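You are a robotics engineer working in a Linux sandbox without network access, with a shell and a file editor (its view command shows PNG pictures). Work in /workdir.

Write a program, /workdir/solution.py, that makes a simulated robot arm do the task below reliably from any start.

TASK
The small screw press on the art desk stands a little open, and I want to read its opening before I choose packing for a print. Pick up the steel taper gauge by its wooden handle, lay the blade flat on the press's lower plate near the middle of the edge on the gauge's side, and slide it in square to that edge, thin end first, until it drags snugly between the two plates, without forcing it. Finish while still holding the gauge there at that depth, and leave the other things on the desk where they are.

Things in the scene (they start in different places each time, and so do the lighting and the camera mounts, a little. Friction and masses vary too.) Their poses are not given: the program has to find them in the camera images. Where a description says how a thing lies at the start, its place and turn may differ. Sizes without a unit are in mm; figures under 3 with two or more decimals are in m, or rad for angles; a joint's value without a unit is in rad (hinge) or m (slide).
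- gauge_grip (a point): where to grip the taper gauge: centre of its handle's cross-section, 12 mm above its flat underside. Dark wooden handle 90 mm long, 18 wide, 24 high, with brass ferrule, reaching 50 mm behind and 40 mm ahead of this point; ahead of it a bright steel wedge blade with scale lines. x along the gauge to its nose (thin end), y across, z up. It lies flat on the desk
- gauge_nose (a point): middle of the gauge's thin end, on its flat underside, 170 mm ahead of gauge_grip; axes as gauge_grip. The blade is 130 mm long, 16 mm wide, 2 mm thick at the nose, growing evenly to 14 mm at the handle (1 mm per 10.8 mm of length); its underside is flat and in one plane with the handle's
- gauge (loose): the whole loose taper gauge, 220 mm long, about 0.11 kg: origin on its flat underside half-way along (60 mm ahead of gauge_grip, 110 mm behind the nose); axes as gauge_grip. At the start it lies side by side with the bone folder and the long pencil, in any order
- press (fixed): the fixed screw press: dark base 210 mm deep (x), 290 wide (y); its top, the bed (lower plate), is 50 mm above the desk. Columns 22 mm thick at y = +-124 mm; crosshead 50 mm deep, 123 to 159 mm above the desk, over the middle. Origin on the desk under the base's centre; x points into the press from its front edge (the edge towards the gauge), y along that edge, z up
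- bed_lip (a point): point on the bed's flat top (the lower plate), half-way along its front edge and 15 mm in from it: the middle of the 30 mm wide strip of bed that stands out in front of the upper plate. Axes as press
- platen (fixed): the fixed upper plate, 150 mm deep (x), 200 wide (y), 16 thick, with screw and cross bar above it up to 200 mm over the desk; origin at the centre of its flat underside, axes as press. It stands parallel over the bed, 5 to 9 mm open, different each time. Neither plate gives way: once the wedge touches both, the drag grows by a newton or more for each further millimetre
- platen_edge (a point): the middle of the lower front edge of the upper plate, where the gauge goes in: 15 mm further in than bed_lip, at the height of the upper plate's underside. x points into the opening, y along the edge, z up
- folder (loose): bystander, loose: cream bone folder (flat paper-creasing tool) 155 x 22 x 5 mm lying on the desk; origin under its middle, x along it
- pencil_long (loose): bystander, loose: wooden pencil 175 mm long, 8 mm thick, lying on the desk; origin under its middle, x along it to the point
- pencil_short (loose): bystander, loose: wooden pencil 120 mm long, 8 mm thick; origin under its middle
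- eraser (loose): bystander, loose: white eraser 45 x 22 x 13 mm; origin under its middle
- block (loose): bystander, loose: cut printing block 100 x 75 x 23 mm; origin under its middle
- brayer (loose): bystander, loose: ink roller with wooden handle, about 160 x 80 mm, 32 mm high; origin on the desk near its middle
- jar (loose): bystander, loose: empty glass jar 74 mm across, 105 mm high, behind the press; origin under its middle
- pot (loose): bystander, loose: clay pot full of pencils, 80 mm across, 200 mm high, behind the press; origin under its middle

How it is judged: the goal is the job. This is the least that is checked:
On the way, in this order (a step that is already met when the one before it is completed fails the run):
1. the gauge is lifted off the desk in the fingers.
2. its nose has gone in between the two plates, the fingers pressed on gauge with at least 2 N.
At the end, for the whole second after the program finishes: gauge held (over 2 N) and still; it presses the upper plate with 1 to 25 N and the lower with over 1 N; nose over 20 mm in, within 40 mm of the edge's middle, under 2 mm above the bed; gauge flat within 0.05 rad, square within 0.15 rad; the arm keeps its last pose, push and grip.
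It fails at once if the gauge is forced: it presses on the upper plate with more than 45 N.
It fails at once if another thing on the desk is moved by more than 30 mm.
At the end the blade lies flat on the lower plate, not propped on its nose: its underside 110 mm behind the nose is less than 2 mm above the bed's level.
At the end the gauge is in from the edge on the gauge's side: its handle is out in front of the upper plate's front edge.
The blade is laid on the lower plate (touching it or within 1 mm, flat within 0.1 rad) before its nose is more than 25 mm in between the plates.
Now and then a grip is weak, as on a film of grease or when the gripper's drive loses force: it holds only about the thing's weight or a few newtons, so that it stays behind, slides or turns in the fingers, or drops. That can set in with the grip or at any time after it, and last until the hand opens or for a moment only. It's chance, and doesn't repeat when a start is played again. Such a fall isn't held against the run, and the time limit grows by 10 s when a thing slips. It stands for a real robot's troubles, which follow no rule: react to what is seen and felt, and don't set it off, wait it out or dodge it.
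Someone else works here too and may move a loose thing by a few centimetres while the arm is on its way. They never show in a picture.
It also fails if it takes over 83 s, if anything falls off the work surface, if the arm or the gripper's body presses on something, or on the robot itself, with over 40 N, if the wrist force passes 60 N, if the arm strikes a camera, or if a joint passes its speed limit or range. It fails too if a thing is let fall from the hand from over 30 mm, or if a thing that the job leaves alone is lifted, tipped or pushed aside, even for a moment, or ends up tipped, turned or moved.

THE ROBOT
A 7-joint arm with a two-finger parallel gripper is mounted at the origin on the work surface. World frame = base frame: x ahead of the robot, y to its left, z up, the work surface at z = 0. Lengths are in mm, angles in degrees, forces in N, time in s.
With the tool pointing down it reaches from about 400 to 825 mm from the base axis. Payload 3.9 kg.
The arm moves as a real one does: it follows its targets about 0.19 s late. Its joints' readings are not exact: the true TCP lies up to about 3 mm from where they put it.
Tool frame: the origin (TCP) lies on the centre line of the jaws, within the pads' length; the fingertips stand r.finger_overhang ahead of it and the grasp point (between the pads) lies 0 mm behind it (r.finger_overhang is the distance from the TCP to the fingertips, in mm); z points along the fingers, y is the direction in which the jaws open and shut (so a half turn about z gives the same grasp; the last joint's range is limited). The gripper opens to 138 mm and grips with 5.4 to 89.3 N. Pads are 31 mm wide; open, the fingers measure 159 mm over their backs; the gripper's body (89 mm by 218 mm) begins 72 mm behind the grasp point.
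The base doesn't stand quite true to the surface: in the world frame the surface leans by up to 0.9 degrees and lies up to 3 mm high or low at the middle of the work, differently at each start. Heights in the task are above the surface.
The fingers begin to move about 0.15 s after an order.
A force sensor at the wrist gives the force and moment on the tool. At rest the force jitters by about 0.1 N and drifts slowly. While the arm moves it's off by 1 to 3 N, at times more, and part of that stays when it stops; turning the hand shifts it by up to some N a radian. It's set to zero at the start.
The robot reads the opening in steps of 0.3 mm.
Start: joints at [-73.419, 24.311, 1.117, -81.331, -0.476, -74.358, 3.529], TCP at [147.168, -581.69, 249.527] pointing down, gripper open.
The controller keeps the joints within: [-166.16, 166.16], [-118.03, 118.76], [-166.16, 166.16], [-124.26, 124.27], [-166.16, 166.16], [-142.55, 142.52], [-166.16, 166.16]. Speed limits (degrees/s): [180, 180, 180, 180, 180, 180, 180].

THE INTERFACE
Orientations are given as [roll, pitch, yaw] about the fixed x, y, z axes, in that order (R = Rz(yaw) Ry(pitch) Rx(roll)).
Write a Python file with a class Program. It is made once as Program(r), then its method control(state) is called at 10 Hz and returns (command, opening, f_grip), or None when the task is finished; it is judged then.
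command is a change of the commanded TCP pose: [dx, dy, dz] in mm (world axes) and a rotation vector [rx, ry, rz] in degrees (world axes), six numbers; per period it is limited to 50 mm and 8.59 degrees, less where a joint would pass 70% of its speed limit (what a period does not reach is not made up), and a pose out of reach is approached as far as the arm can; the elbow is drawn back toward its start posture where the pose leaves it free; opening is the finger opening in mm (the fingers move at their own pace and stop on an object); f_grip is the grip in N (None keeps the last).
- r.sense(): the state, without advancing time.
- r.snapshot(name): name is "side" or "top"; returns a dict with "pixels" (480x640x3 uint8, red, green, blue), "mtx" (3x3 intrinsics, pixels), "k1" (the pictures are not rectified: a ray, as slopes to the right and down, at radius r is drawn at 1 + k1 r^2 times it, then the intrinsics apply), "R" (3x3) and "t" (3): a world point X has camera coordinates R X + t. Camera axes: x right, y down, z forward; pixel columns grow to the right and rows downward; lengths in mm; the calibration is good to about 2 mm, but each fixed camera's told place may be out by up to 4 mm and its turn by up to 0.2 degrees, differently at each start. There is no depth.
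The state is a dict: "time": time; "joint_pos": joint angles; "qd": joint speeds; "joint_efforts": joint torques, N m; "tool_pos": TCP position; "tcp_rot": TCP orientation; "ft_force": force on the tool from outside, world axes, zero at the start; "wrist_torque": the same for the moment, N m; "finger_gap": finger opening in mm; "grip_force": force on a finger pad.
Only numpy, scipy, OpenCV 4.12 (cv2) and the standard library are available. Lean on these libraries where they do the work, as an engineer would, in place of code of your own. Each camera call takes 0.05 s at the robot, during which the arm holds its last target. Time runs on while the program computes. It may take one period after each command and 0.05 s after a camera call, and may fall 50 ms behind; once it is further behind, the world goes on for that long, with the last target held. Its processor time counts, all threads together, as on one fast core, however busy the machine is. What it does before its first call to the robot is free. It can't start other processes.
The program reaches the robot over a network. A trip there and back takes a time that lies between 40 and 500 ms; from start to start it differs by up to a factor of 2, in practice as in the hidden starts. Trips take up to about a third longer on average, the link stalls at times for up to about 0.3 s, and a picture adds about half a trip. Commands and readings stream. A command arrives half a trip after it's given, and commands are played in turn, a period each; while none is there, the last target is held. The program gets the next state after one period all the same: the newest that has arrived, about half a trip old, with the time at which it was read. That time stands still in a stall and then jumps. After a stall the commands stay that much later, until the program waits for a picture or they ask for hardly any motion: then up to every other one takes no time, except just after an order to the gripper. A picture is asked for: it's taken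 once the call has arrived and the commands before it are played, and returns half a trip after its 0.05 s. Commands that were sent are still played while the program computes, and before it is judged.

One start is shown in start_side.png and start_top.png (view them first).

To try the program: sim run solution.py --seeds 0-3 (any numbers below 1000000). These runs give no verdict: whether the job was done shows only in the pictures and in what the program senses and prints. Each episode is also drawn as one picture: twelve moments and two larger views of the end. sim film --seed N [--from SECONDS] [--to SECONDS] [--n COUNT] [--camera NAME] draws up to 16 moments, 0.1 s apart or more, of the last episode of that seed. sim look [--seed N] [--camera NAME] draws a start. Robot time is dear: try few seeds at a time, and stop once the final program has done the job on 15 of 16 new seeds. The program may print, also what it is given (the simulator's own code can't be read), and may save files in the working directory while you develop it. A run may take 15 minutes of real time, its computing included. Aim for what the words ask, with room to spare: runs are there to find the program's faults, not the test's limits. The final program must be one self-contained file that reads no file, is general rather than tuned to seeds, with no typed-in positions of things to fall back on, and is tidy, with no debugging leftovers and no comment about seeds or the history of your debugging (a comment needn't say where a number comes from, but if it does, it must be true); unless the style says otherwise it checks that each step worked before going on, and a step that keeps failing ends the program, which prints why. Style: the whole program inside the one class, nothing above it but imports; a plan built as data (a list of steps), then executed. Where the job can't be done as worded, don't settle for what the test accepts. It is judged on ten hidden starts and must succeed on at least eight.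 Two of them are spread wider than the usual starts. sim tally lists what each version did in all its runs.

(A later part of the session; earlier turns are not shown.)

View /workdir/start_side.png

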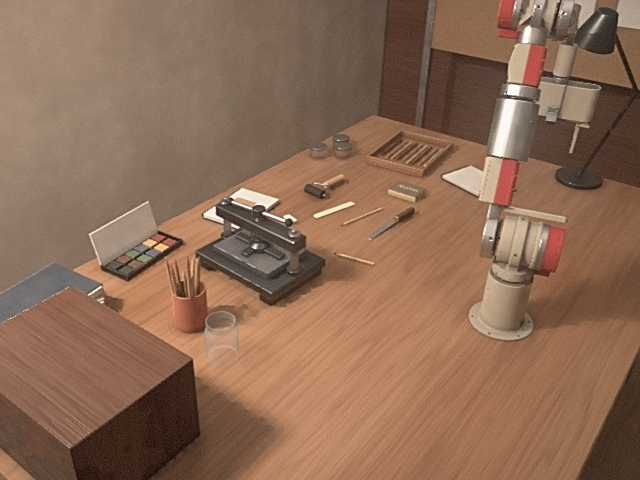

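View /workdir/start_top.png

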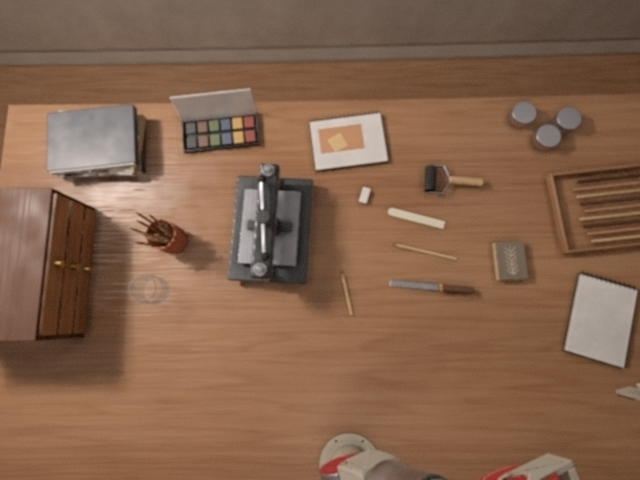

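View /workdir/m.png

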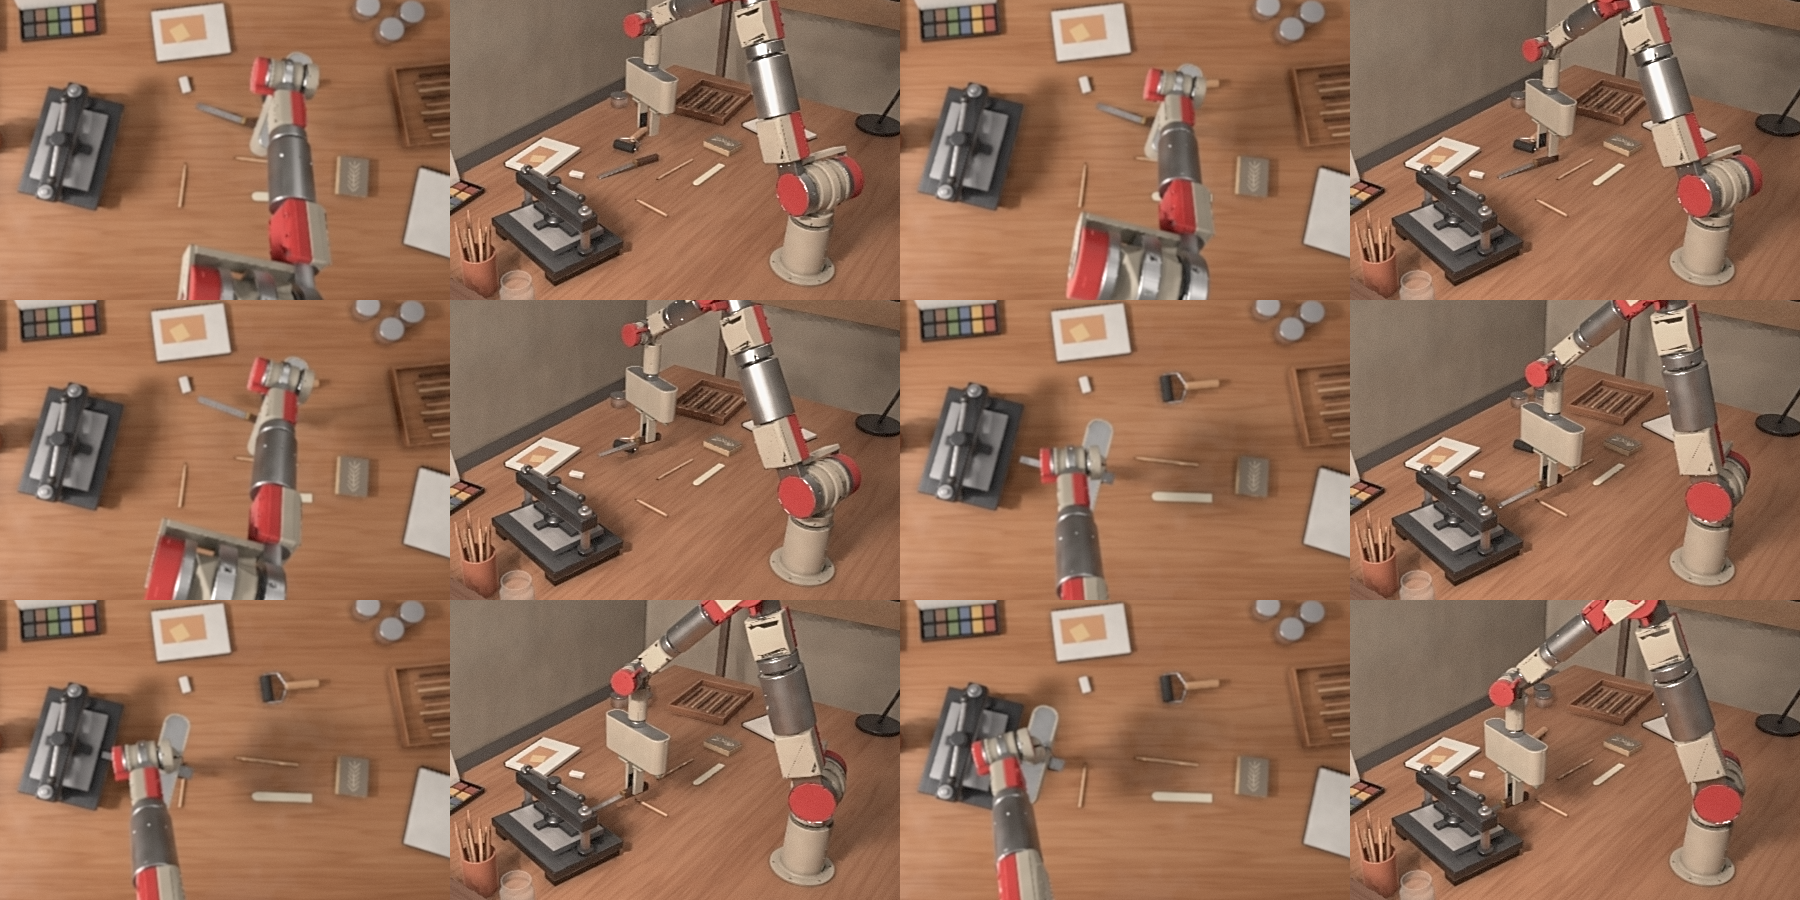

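```bash
cd /workdir; for s in $(seq 100 159); do sim look --seed $s --camera top; done >/dev/null; ls pics | wc -l; cat > tv2.py <<'E'
import pickle,glob,time,cv2,numpy as np
from solution import Program
np.set_printoptions(precision=2,suppress=True,linewidth=200,floatmode='fixed')
cams=[pickle.load(open(f,'rb'))['top'] for f in sorted(glob.glob('data/c*.pkl'))]
for i in range(17,92):
    im=cv2.imread(f'pics/look_{i}.png')
    if im is not None: cams.append(dict(cams[0],pixels=np.ascontiguousarray(im[...,::-1])))
if __name__=='__main__':
  T=[];F=[]
  for k,c in enumerate(cams):
    p=Program(None);v=p.add_channels(c)
    grid = p.desk_grid(8, 4)
    thin = cv2.morphologyEx(p.sample(v, "grey", grid), cv2.MORPH_TOPHAT, cv2.getStructuringElement(cv2.MORPH_ELLIPSE, (9, 9)))
    spots = grid[(thin > 0.2) & (np.linalg.norm(grid, axis=-1) < 900)][:, :2]
    G=[]
    for yaw in range(0,360,6):
        poses=np.c_[spots-105*p.direction(yaw)[:2],np.full(len(spots),yaw)]
        s=p.gauge_likeness(v,poses);G.append((s.max(),poses[s.argmax()]))
    G.sort(key=lambda g:-g[0]); a=G[0]; b=[g for g in G if np.hypot(*(g[1]-a[1])[:2])>50][0]
    def cues(q):
        S=lambda ch,xs,y,z:p.sample(v,ch,p.place(q,[(x,y,z) for x in xs]))[0]
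        xb=np.linspace(50,160,5);xh=np.linspace(-38,20,3)
        r=S('grey',xb,0,8)-np.maximum(S('grey',xb,16,8),S('grey',xb,-16,8))
        l=S('light',xb,0,8)-(S('light',xb,16,8)+S('light',xb,-16,8))/2
        d=(S('light',xh,19,20)+S('light',xh,-19,20))/2-S('light',xh,0,20)
        d2=np.maximum(S('light',xh,19,20),S('light',xh,-19,20))-S('light',xh,0,20)
        hg=S('grey',xh,0,20)-(S('grey',xh,19,20)+S('grey',xh,-19,20))/2
        y=S('yellow',[35,18],0,20)
        return np.array([r.mean(),r.min(),l.mean(),d.mean(),d2.mean(),hg.mean(),y[0]-y[1]])
    if a[0]<.6 or b[0]>.5*a[0]: print(k,'%.2f'%a[0],a[1].round(),cues(a[1]),'| %.2f'%b[0],b[1].round(),cues(b[1]))
    T.append(cues(a[1]));F.append(cues(b[1]))
  print(len(T));print(np.percentile(T,[0,5,50,95,100],axis=0));print(np.percentile(F,[0,5,50,95,100],axis=0))
E
python3 tv2.py
```

```text
91
7 0.55 [ 485.00 -304.00   12.00] [0.30 0.25 0.19 0.18 0.21 0.00 0.06] | 0.18 [ 715.00 -252.00  192.00] [ 0.30 -0.00  0.16  0.10  0.25 -0.02  0.03]
8 0.67 [ 475.00 -186.00    0.00] [ 0.35  0.18  0.43  0.24  0.32 -0.05  0.16] | 0.42 [ 480.00 -506.00   72.00] [ 0.23  0.01  0.41  0.26  0.29 -0.11 -0.01]
10 0.72 [ 528.00 -193.00  120.00] [ 0.32  0.16  0.38  0.35  0.43 -0.08  0.06] | 0.49 [418.00 -21.00 306.00] [ 0.48  0.46  0.52  0.10  0.14 -0.05 -0.07]
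14 0.52 [ 576.00 -349.00  156.00] [0.33 0.23 0.25 0.15 0.17 0.06 0.15] | 0.15 [ 525.00 -340.00  144.00] [ 0.13 -0.01  0.19  0.35  0.52 -0.13 -0.02]
17 0.48 [ 531.00 -250.00  264.00] [0.28 0.13 0.07 0.15 0.19 0.02 0.09] | 0.14 [ 580.00 -177.00  270.00] [ 0.27  0.26  0.52  0.05  0.06 -0.01  0.05]
18 0.63 [ 447.00 -306.00    0.00] [0.39 0.35 0.37 0.16 0.18 0.06 0.14] | 0.49 [ 685.00 -302.00  180.00] [ 0.27 -0.01  0.35  0.21  0.46 -0.20 -0.01]
25 0.50 [ 697.00 -174.00   84.00] [0.30 0.24 0.27 0.17 0.29 0.01 0.13] | 0.20 [704.00  27.00 270.00] [ 0.16 -0.09  0.20  0.10  0.17 -0.08 -0.02]
32 0.56 [ 691.00 -242.00  210.00] [0.36 0.28 0.46 0.15 0.24 0.04 0.13] | 0.33 [ 565.00 -282.00   84.00] [ 0.26  0.12  0.49  0.15  0.29 -0.04  0.03]
37 0.82 [ 574.00 -212.00   48.00] [ 0.40  0.31  0.28  0.23  0.27 -0.01  0.10] | 0.47 [710.00 -45.00 234.00] [ 0.22 -0.01  0.17  0.22  0.36 -0.16  0.00]
46 0.49 [ 439.00 -294.00   96.00] [0.34 0.27 0.30 0.13 0.16 0.10 0.09] | 0.35 [409.00 -62.00 276.00] [ 0.34  0.05  0.26  0.12  0.14 -0.06  0.01]
51 0.75 [ 489.00 -310.00   66.00] [ 0.39  0.25  0.34  0.35  0.44 -0.11  0.17] | 0.42 [ 484.00 -258.00  108.00] [ 0.27 -0.02  0.44  0.24  0.32 -0.15  0.00]
63 0.60 [ 530.00 -179.00  258.00] [ 0.32  0.01  0.21  0.22  0.30 -0.03  0.11] | 0.38 [ 424.00 -367.00   90.00] [ 0.27 -0.03  0.41  0.13  0.18 -0.13  0.00]
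72 0.55 [ 644.00 -298.00  198.00] [ 0.29  0.00  0.32  0.15  0.32 -0.01  0.11] | 0.23 [ 437.00 -356.00   12.00] [ 0.44  0.39  0.42  0.05  0.09 -0.02 -0.01]
74 0.60 [ 452.00 -303.00  354.00] [ 0.31  0.12  0.34  0.28  0.37 -0.04 -0.03] | 0.31 [ 683.00 -340.00  168.00] [ 0.43  0.38  0.39  0.07  0.09 -0.03 -0.00]
85
[[ 0.28  0.00 -0.05  0.13  0.16 -0.18 -0.03]
 [ 0.30  0.12  0.08  0.15  0.19 -0.09  0.08]
 [ 0.37  0.27  0.27  0.26  0.33  0.02  0.15]
 [ 0.44  0.39  0.48  0.48  0.56  0.10  0.20]
 [ 0.47  0.45  0.69  0.70  0.77  0.15  0.23]]
[[ 0.05 -0.16 -0.06  0.04  0.05 -0.22 -0.07]
 [ 0.07 -0.09  0.11  0.05  0.07 -0.15 -0.04]
 [ 0.25  0.01  0.29  0.11  0.18 -0.05  0.00]
 [ 0.42  0.36  0.54  0.28  0.42 -0.01  0.07]
 [ 0.48  0.46  0.59  0.35  0.52 -0.00  0.12]]
[ WARN:0@2.148] global loadsave.cpp:275 findDecoder imread_('pics/look_90.png'): can't open/read file: check file path/integrity
[ WARN:0@2.149] global loadsave.cpp:275 findDecoder imread_('pics/look_91.png'): can't open/read file: check file path/integrity
```

```bash
cd /workdir; python3 - <<'E'
s=open('solution.py').read()
s=s.replace('''        blade = np.clip((steel - np.maximum(left, right)) / 0.45, -0.5, 1).mean(axis=1)
''','''        strip = np.minimum((steel - np.maximum(left, right)) / 0.4, 1)
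        blade = (strip.mean(axis=1) + strip.min(axis=1)) / 2
''')
s=s.replace("xs = np.linspace(self.HEEL + 10, self.NOSE - 10, 5)","xs = np.linspace(self.HEEL + 14, self.NOSE - 10, 5)")
a=s.index("        outline, fits = self.blade_outline(), []"); b=s.index("    def find_press")
s=s[:a]+'''        outline, fits = self.blade_outline(), []
        while guesses and len(fits) < 4:
            _, guess = max(guesses, key=lambda g: g[0])
            guesses = [g for g in guesses if np.linalg.norm(g[1][:2] - guess[:2]) > 40]
            pose, _ = self.refine(lambda p: self.outline_contrast(view, "grey", p, outline),
                                  guess, (12, 12, 6))
            ferrule = self.place(pose, [(self.HEEL - 5, 0, 20), (self.HEEL - 22, 0, 20)])
            brass, wood = self.sample(view, "yellow", ferrule)[0]
            weight = np.clip(0.3 + (brass - wood) / 0.2, 0.3, 1)
            fits.append((weight * self.gauge_likeness(view, pose)[0], pose))
        self.fits = fits
        score, pose = max(fits, key=lambda fit: fit[0])
        self.require(score > 0.2, "the gauge is not seen on the desk")
        return pose

'''+s[b:]
open('solution.py','w').write(s)
E
cat > tv.py <<'E'
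from tv2 import *
ims=[];crops=[];R=[]
for k,c in enumerate(cams):
    p=Program(None);t=time.process_time();c=p.add_channels(c);p.gauge=p.find_gauge(c);P=p.find_press(c)
    p.clearance=p.map_clearance(p.without_gauge(c))
    f=sorted([x[0] for x in p.fits])[::-1]
    R.append([f[0],f[1],f[1]/f[0],p.finger_room(p.gauge,46)[0],*P,*p.gauge[:2],time.process_time()-t])
    ims.append(np.clip(p.clearance*6,0,255).astype('u1')[::-1,::-1][50:330,200:620])
    u,v=np.meshgrid(np.arange(-70,190),np.arange(-35,35))
    im=p.read(c['pixels'],p.project(c,p.place(p.gauge,np.c_[u.ravel(),v.ravel(),0*u.ravel()+10])[0]).reshape(70,260,2))[...,::-1].copy()
    for x in(20,110,240): im[:15,x]=(0,255,0)
    crops.append(im)
print(np.percentile(R,[0,5,50,95,100],axis=0))
cv2.imwrite('m.png',np.vstack([np.hstack(ims[i*4:i*4+4]) for i in range(3)]))
cv2.imwrite('m2.png',np.vstack([np.hstack(crops[i*6:i*6+6]) for i in range(14)]))
E
python3 tv.py 2>&1 | grep -v WARN
```

View /workdir/m.png

View /workdir/m2.png

```text
Traceback (most recent call last):
  File "/workdir/tv.py", line 4, in <module>
    p=Program(None);t=time.process_time();c=p.add_channels(c);p.gauge=p.find_gauge(c);P=p.find_press(c)
                                                                      ~~~~~~~~~~~~^^^
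  File "/workdir/solution.py", line 623, in find_gauge
    self.require(score > 0.2, "the gauge is not seen on the desk")
    ~~~~~~~~~~~~^^^^^^^^^^^^^^^^^^^^^^^^^^^^^^^^^^^^^^^^^^^^^^^^^^
  File "/workdir/solution.py", line 110, in require
    raise self.Fault(complaint)
solution.Program.Fault: the gauge is not seen on the desk
```

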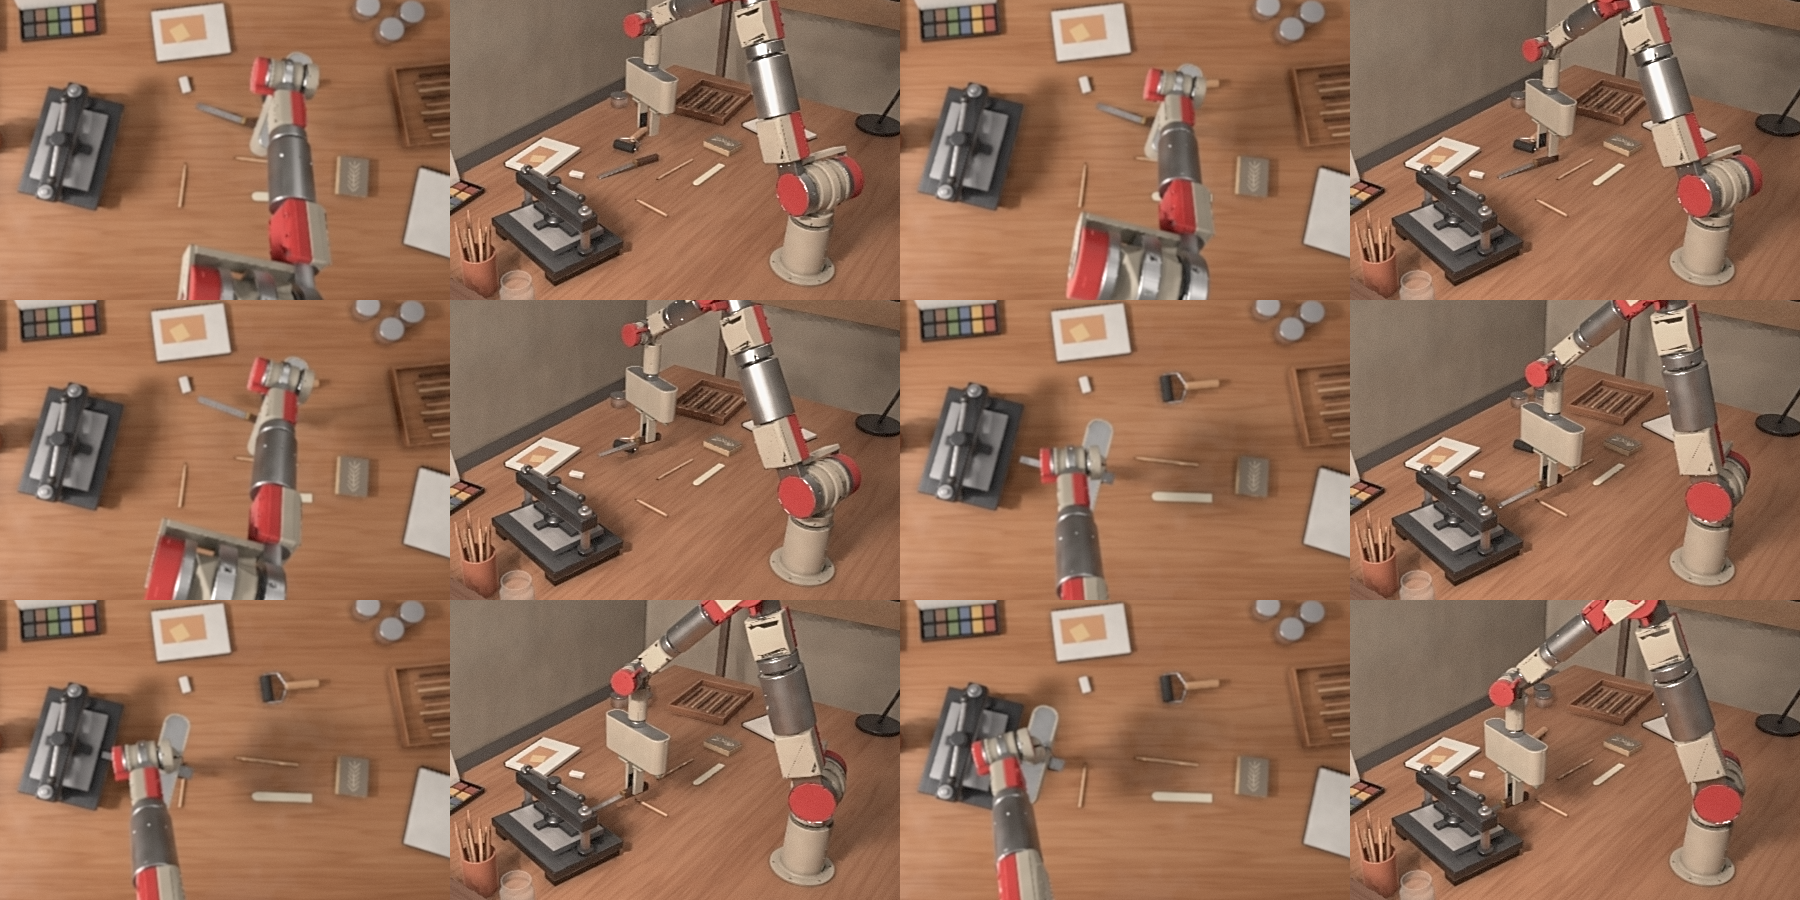

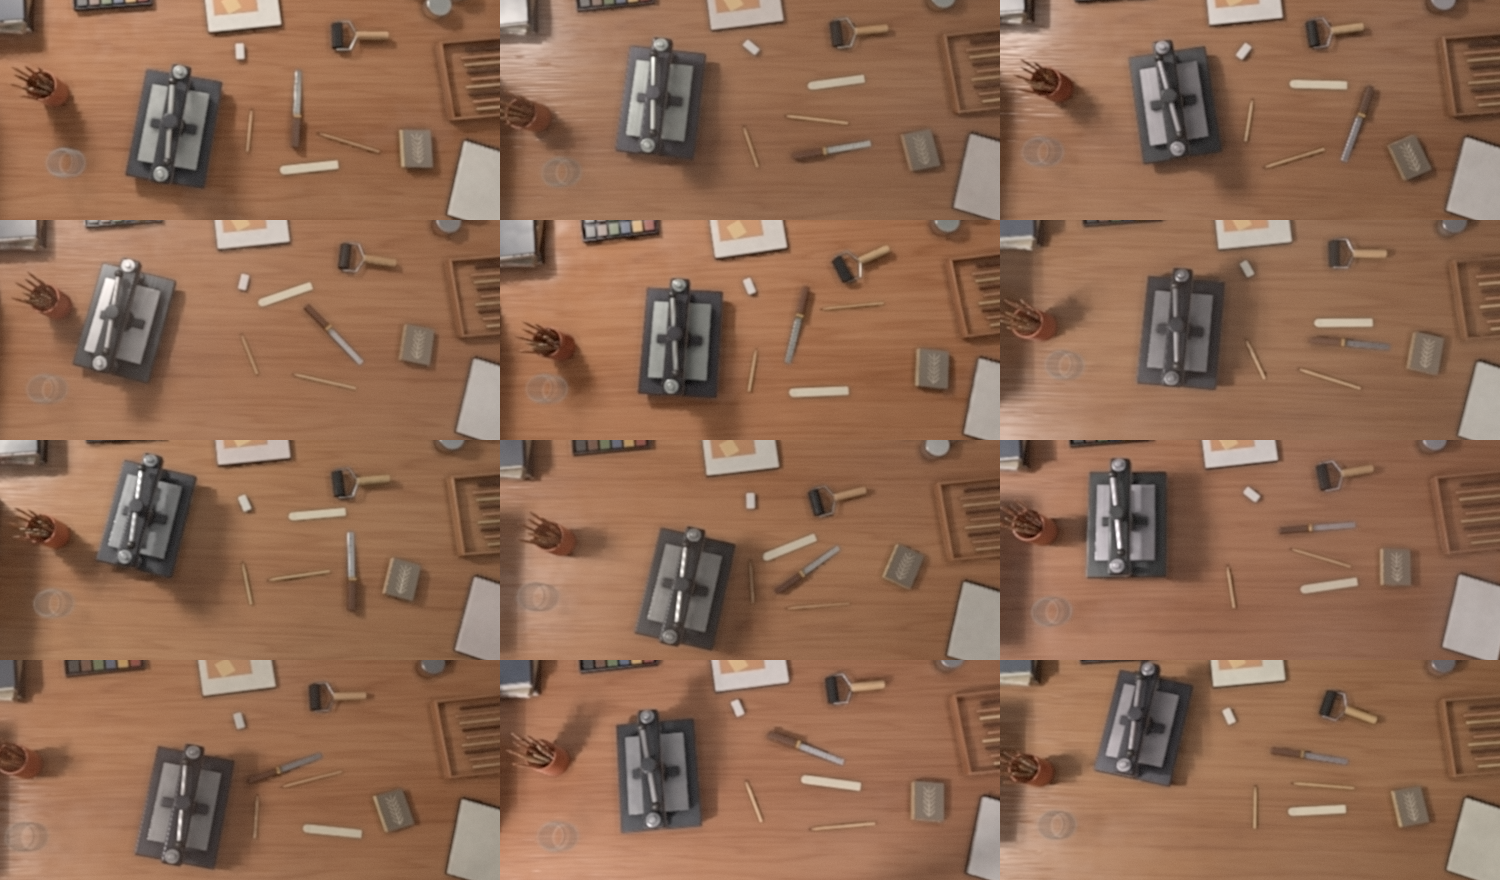

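```bash
cd /workdir; python3 - <<'E'
s=open('solution.py').read()
s=s.replace("dark = np.clip(((left + right) / 2 - wood) / 0.2, -0.5, 1).mean(axis=1)","dark = np.clip((np.maximum(left, right) - wood) / 0.2, -0.5, 1).mean(axis=1)")
s=s.replace("score > 0.2, ","score > 0.15, ")
open('solution.py','w').write(s)
s=open('tv.py').read()
s=s.replace("p=Program(None);","p=Program(None);p.require=lambda *a:0;").replace("    R.append","    if f[0]<.4 or f[1]>.4*f[0]: print(k,np.array(f),[x[1].round() for x in p.fits[:2]])\n    R.append")
open('tv.py','w').write(s)
E
python3 tv.py 2>&1 | grep -v WARN
```

```text
7 [0.22 0.05 0.05 0.00] [array([ 478.00, -297.00,    9.00]), array([ 682.00, -259.00,  192.00])]
12 [0.24 0.01 0.00 0.00] [array([ 504.00, -155.00,   -4.00]), array([394.00, -67.00, 274.00])]
17 [0.33 0.03 0.02 0.01] [array([ 530.00, -238.00,  265.00]), array([ 581.00, -404.00,   89.00])]
25 [0.33 0.02 0.02 0.00] [array([ 688.00, -171.00,   80.00]), array([719.00,  37.00, 263.00])]
46 [0.04 0.03 0.00 0.00] [array([ 433.00, -284.00,   96.00]), array([413.00, -76.00, 276.00])]
51 [0.29 0.08 0.02 0.00] [array([ 480.00, -304.00,   60.00]), array([ 473.00, -228.00,  105.00])]
[[   0.04    0.00    0.00    1.49  418.33  102.00   75.17  345.42 -387.02    0.54]
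 [   0.33    0.01    0.01    8.09  461.33  123.23   76.27  405.83 -358.59    0.66]
 [   0.90    0.04    0.05   39.69  567.00  223.83   86.50  538.52 -234.52    1.07]
 [   1.00    0.14    0.21   88.22  646.63  308.20  103.23  656.83  -98.40    1.42]
 [   1.00    0.21    0.85  128.84  678.83  345.83  104.42  687.57  -45.69    1.56]]
```

View /workdir/m2.png

View /workdir/m.png

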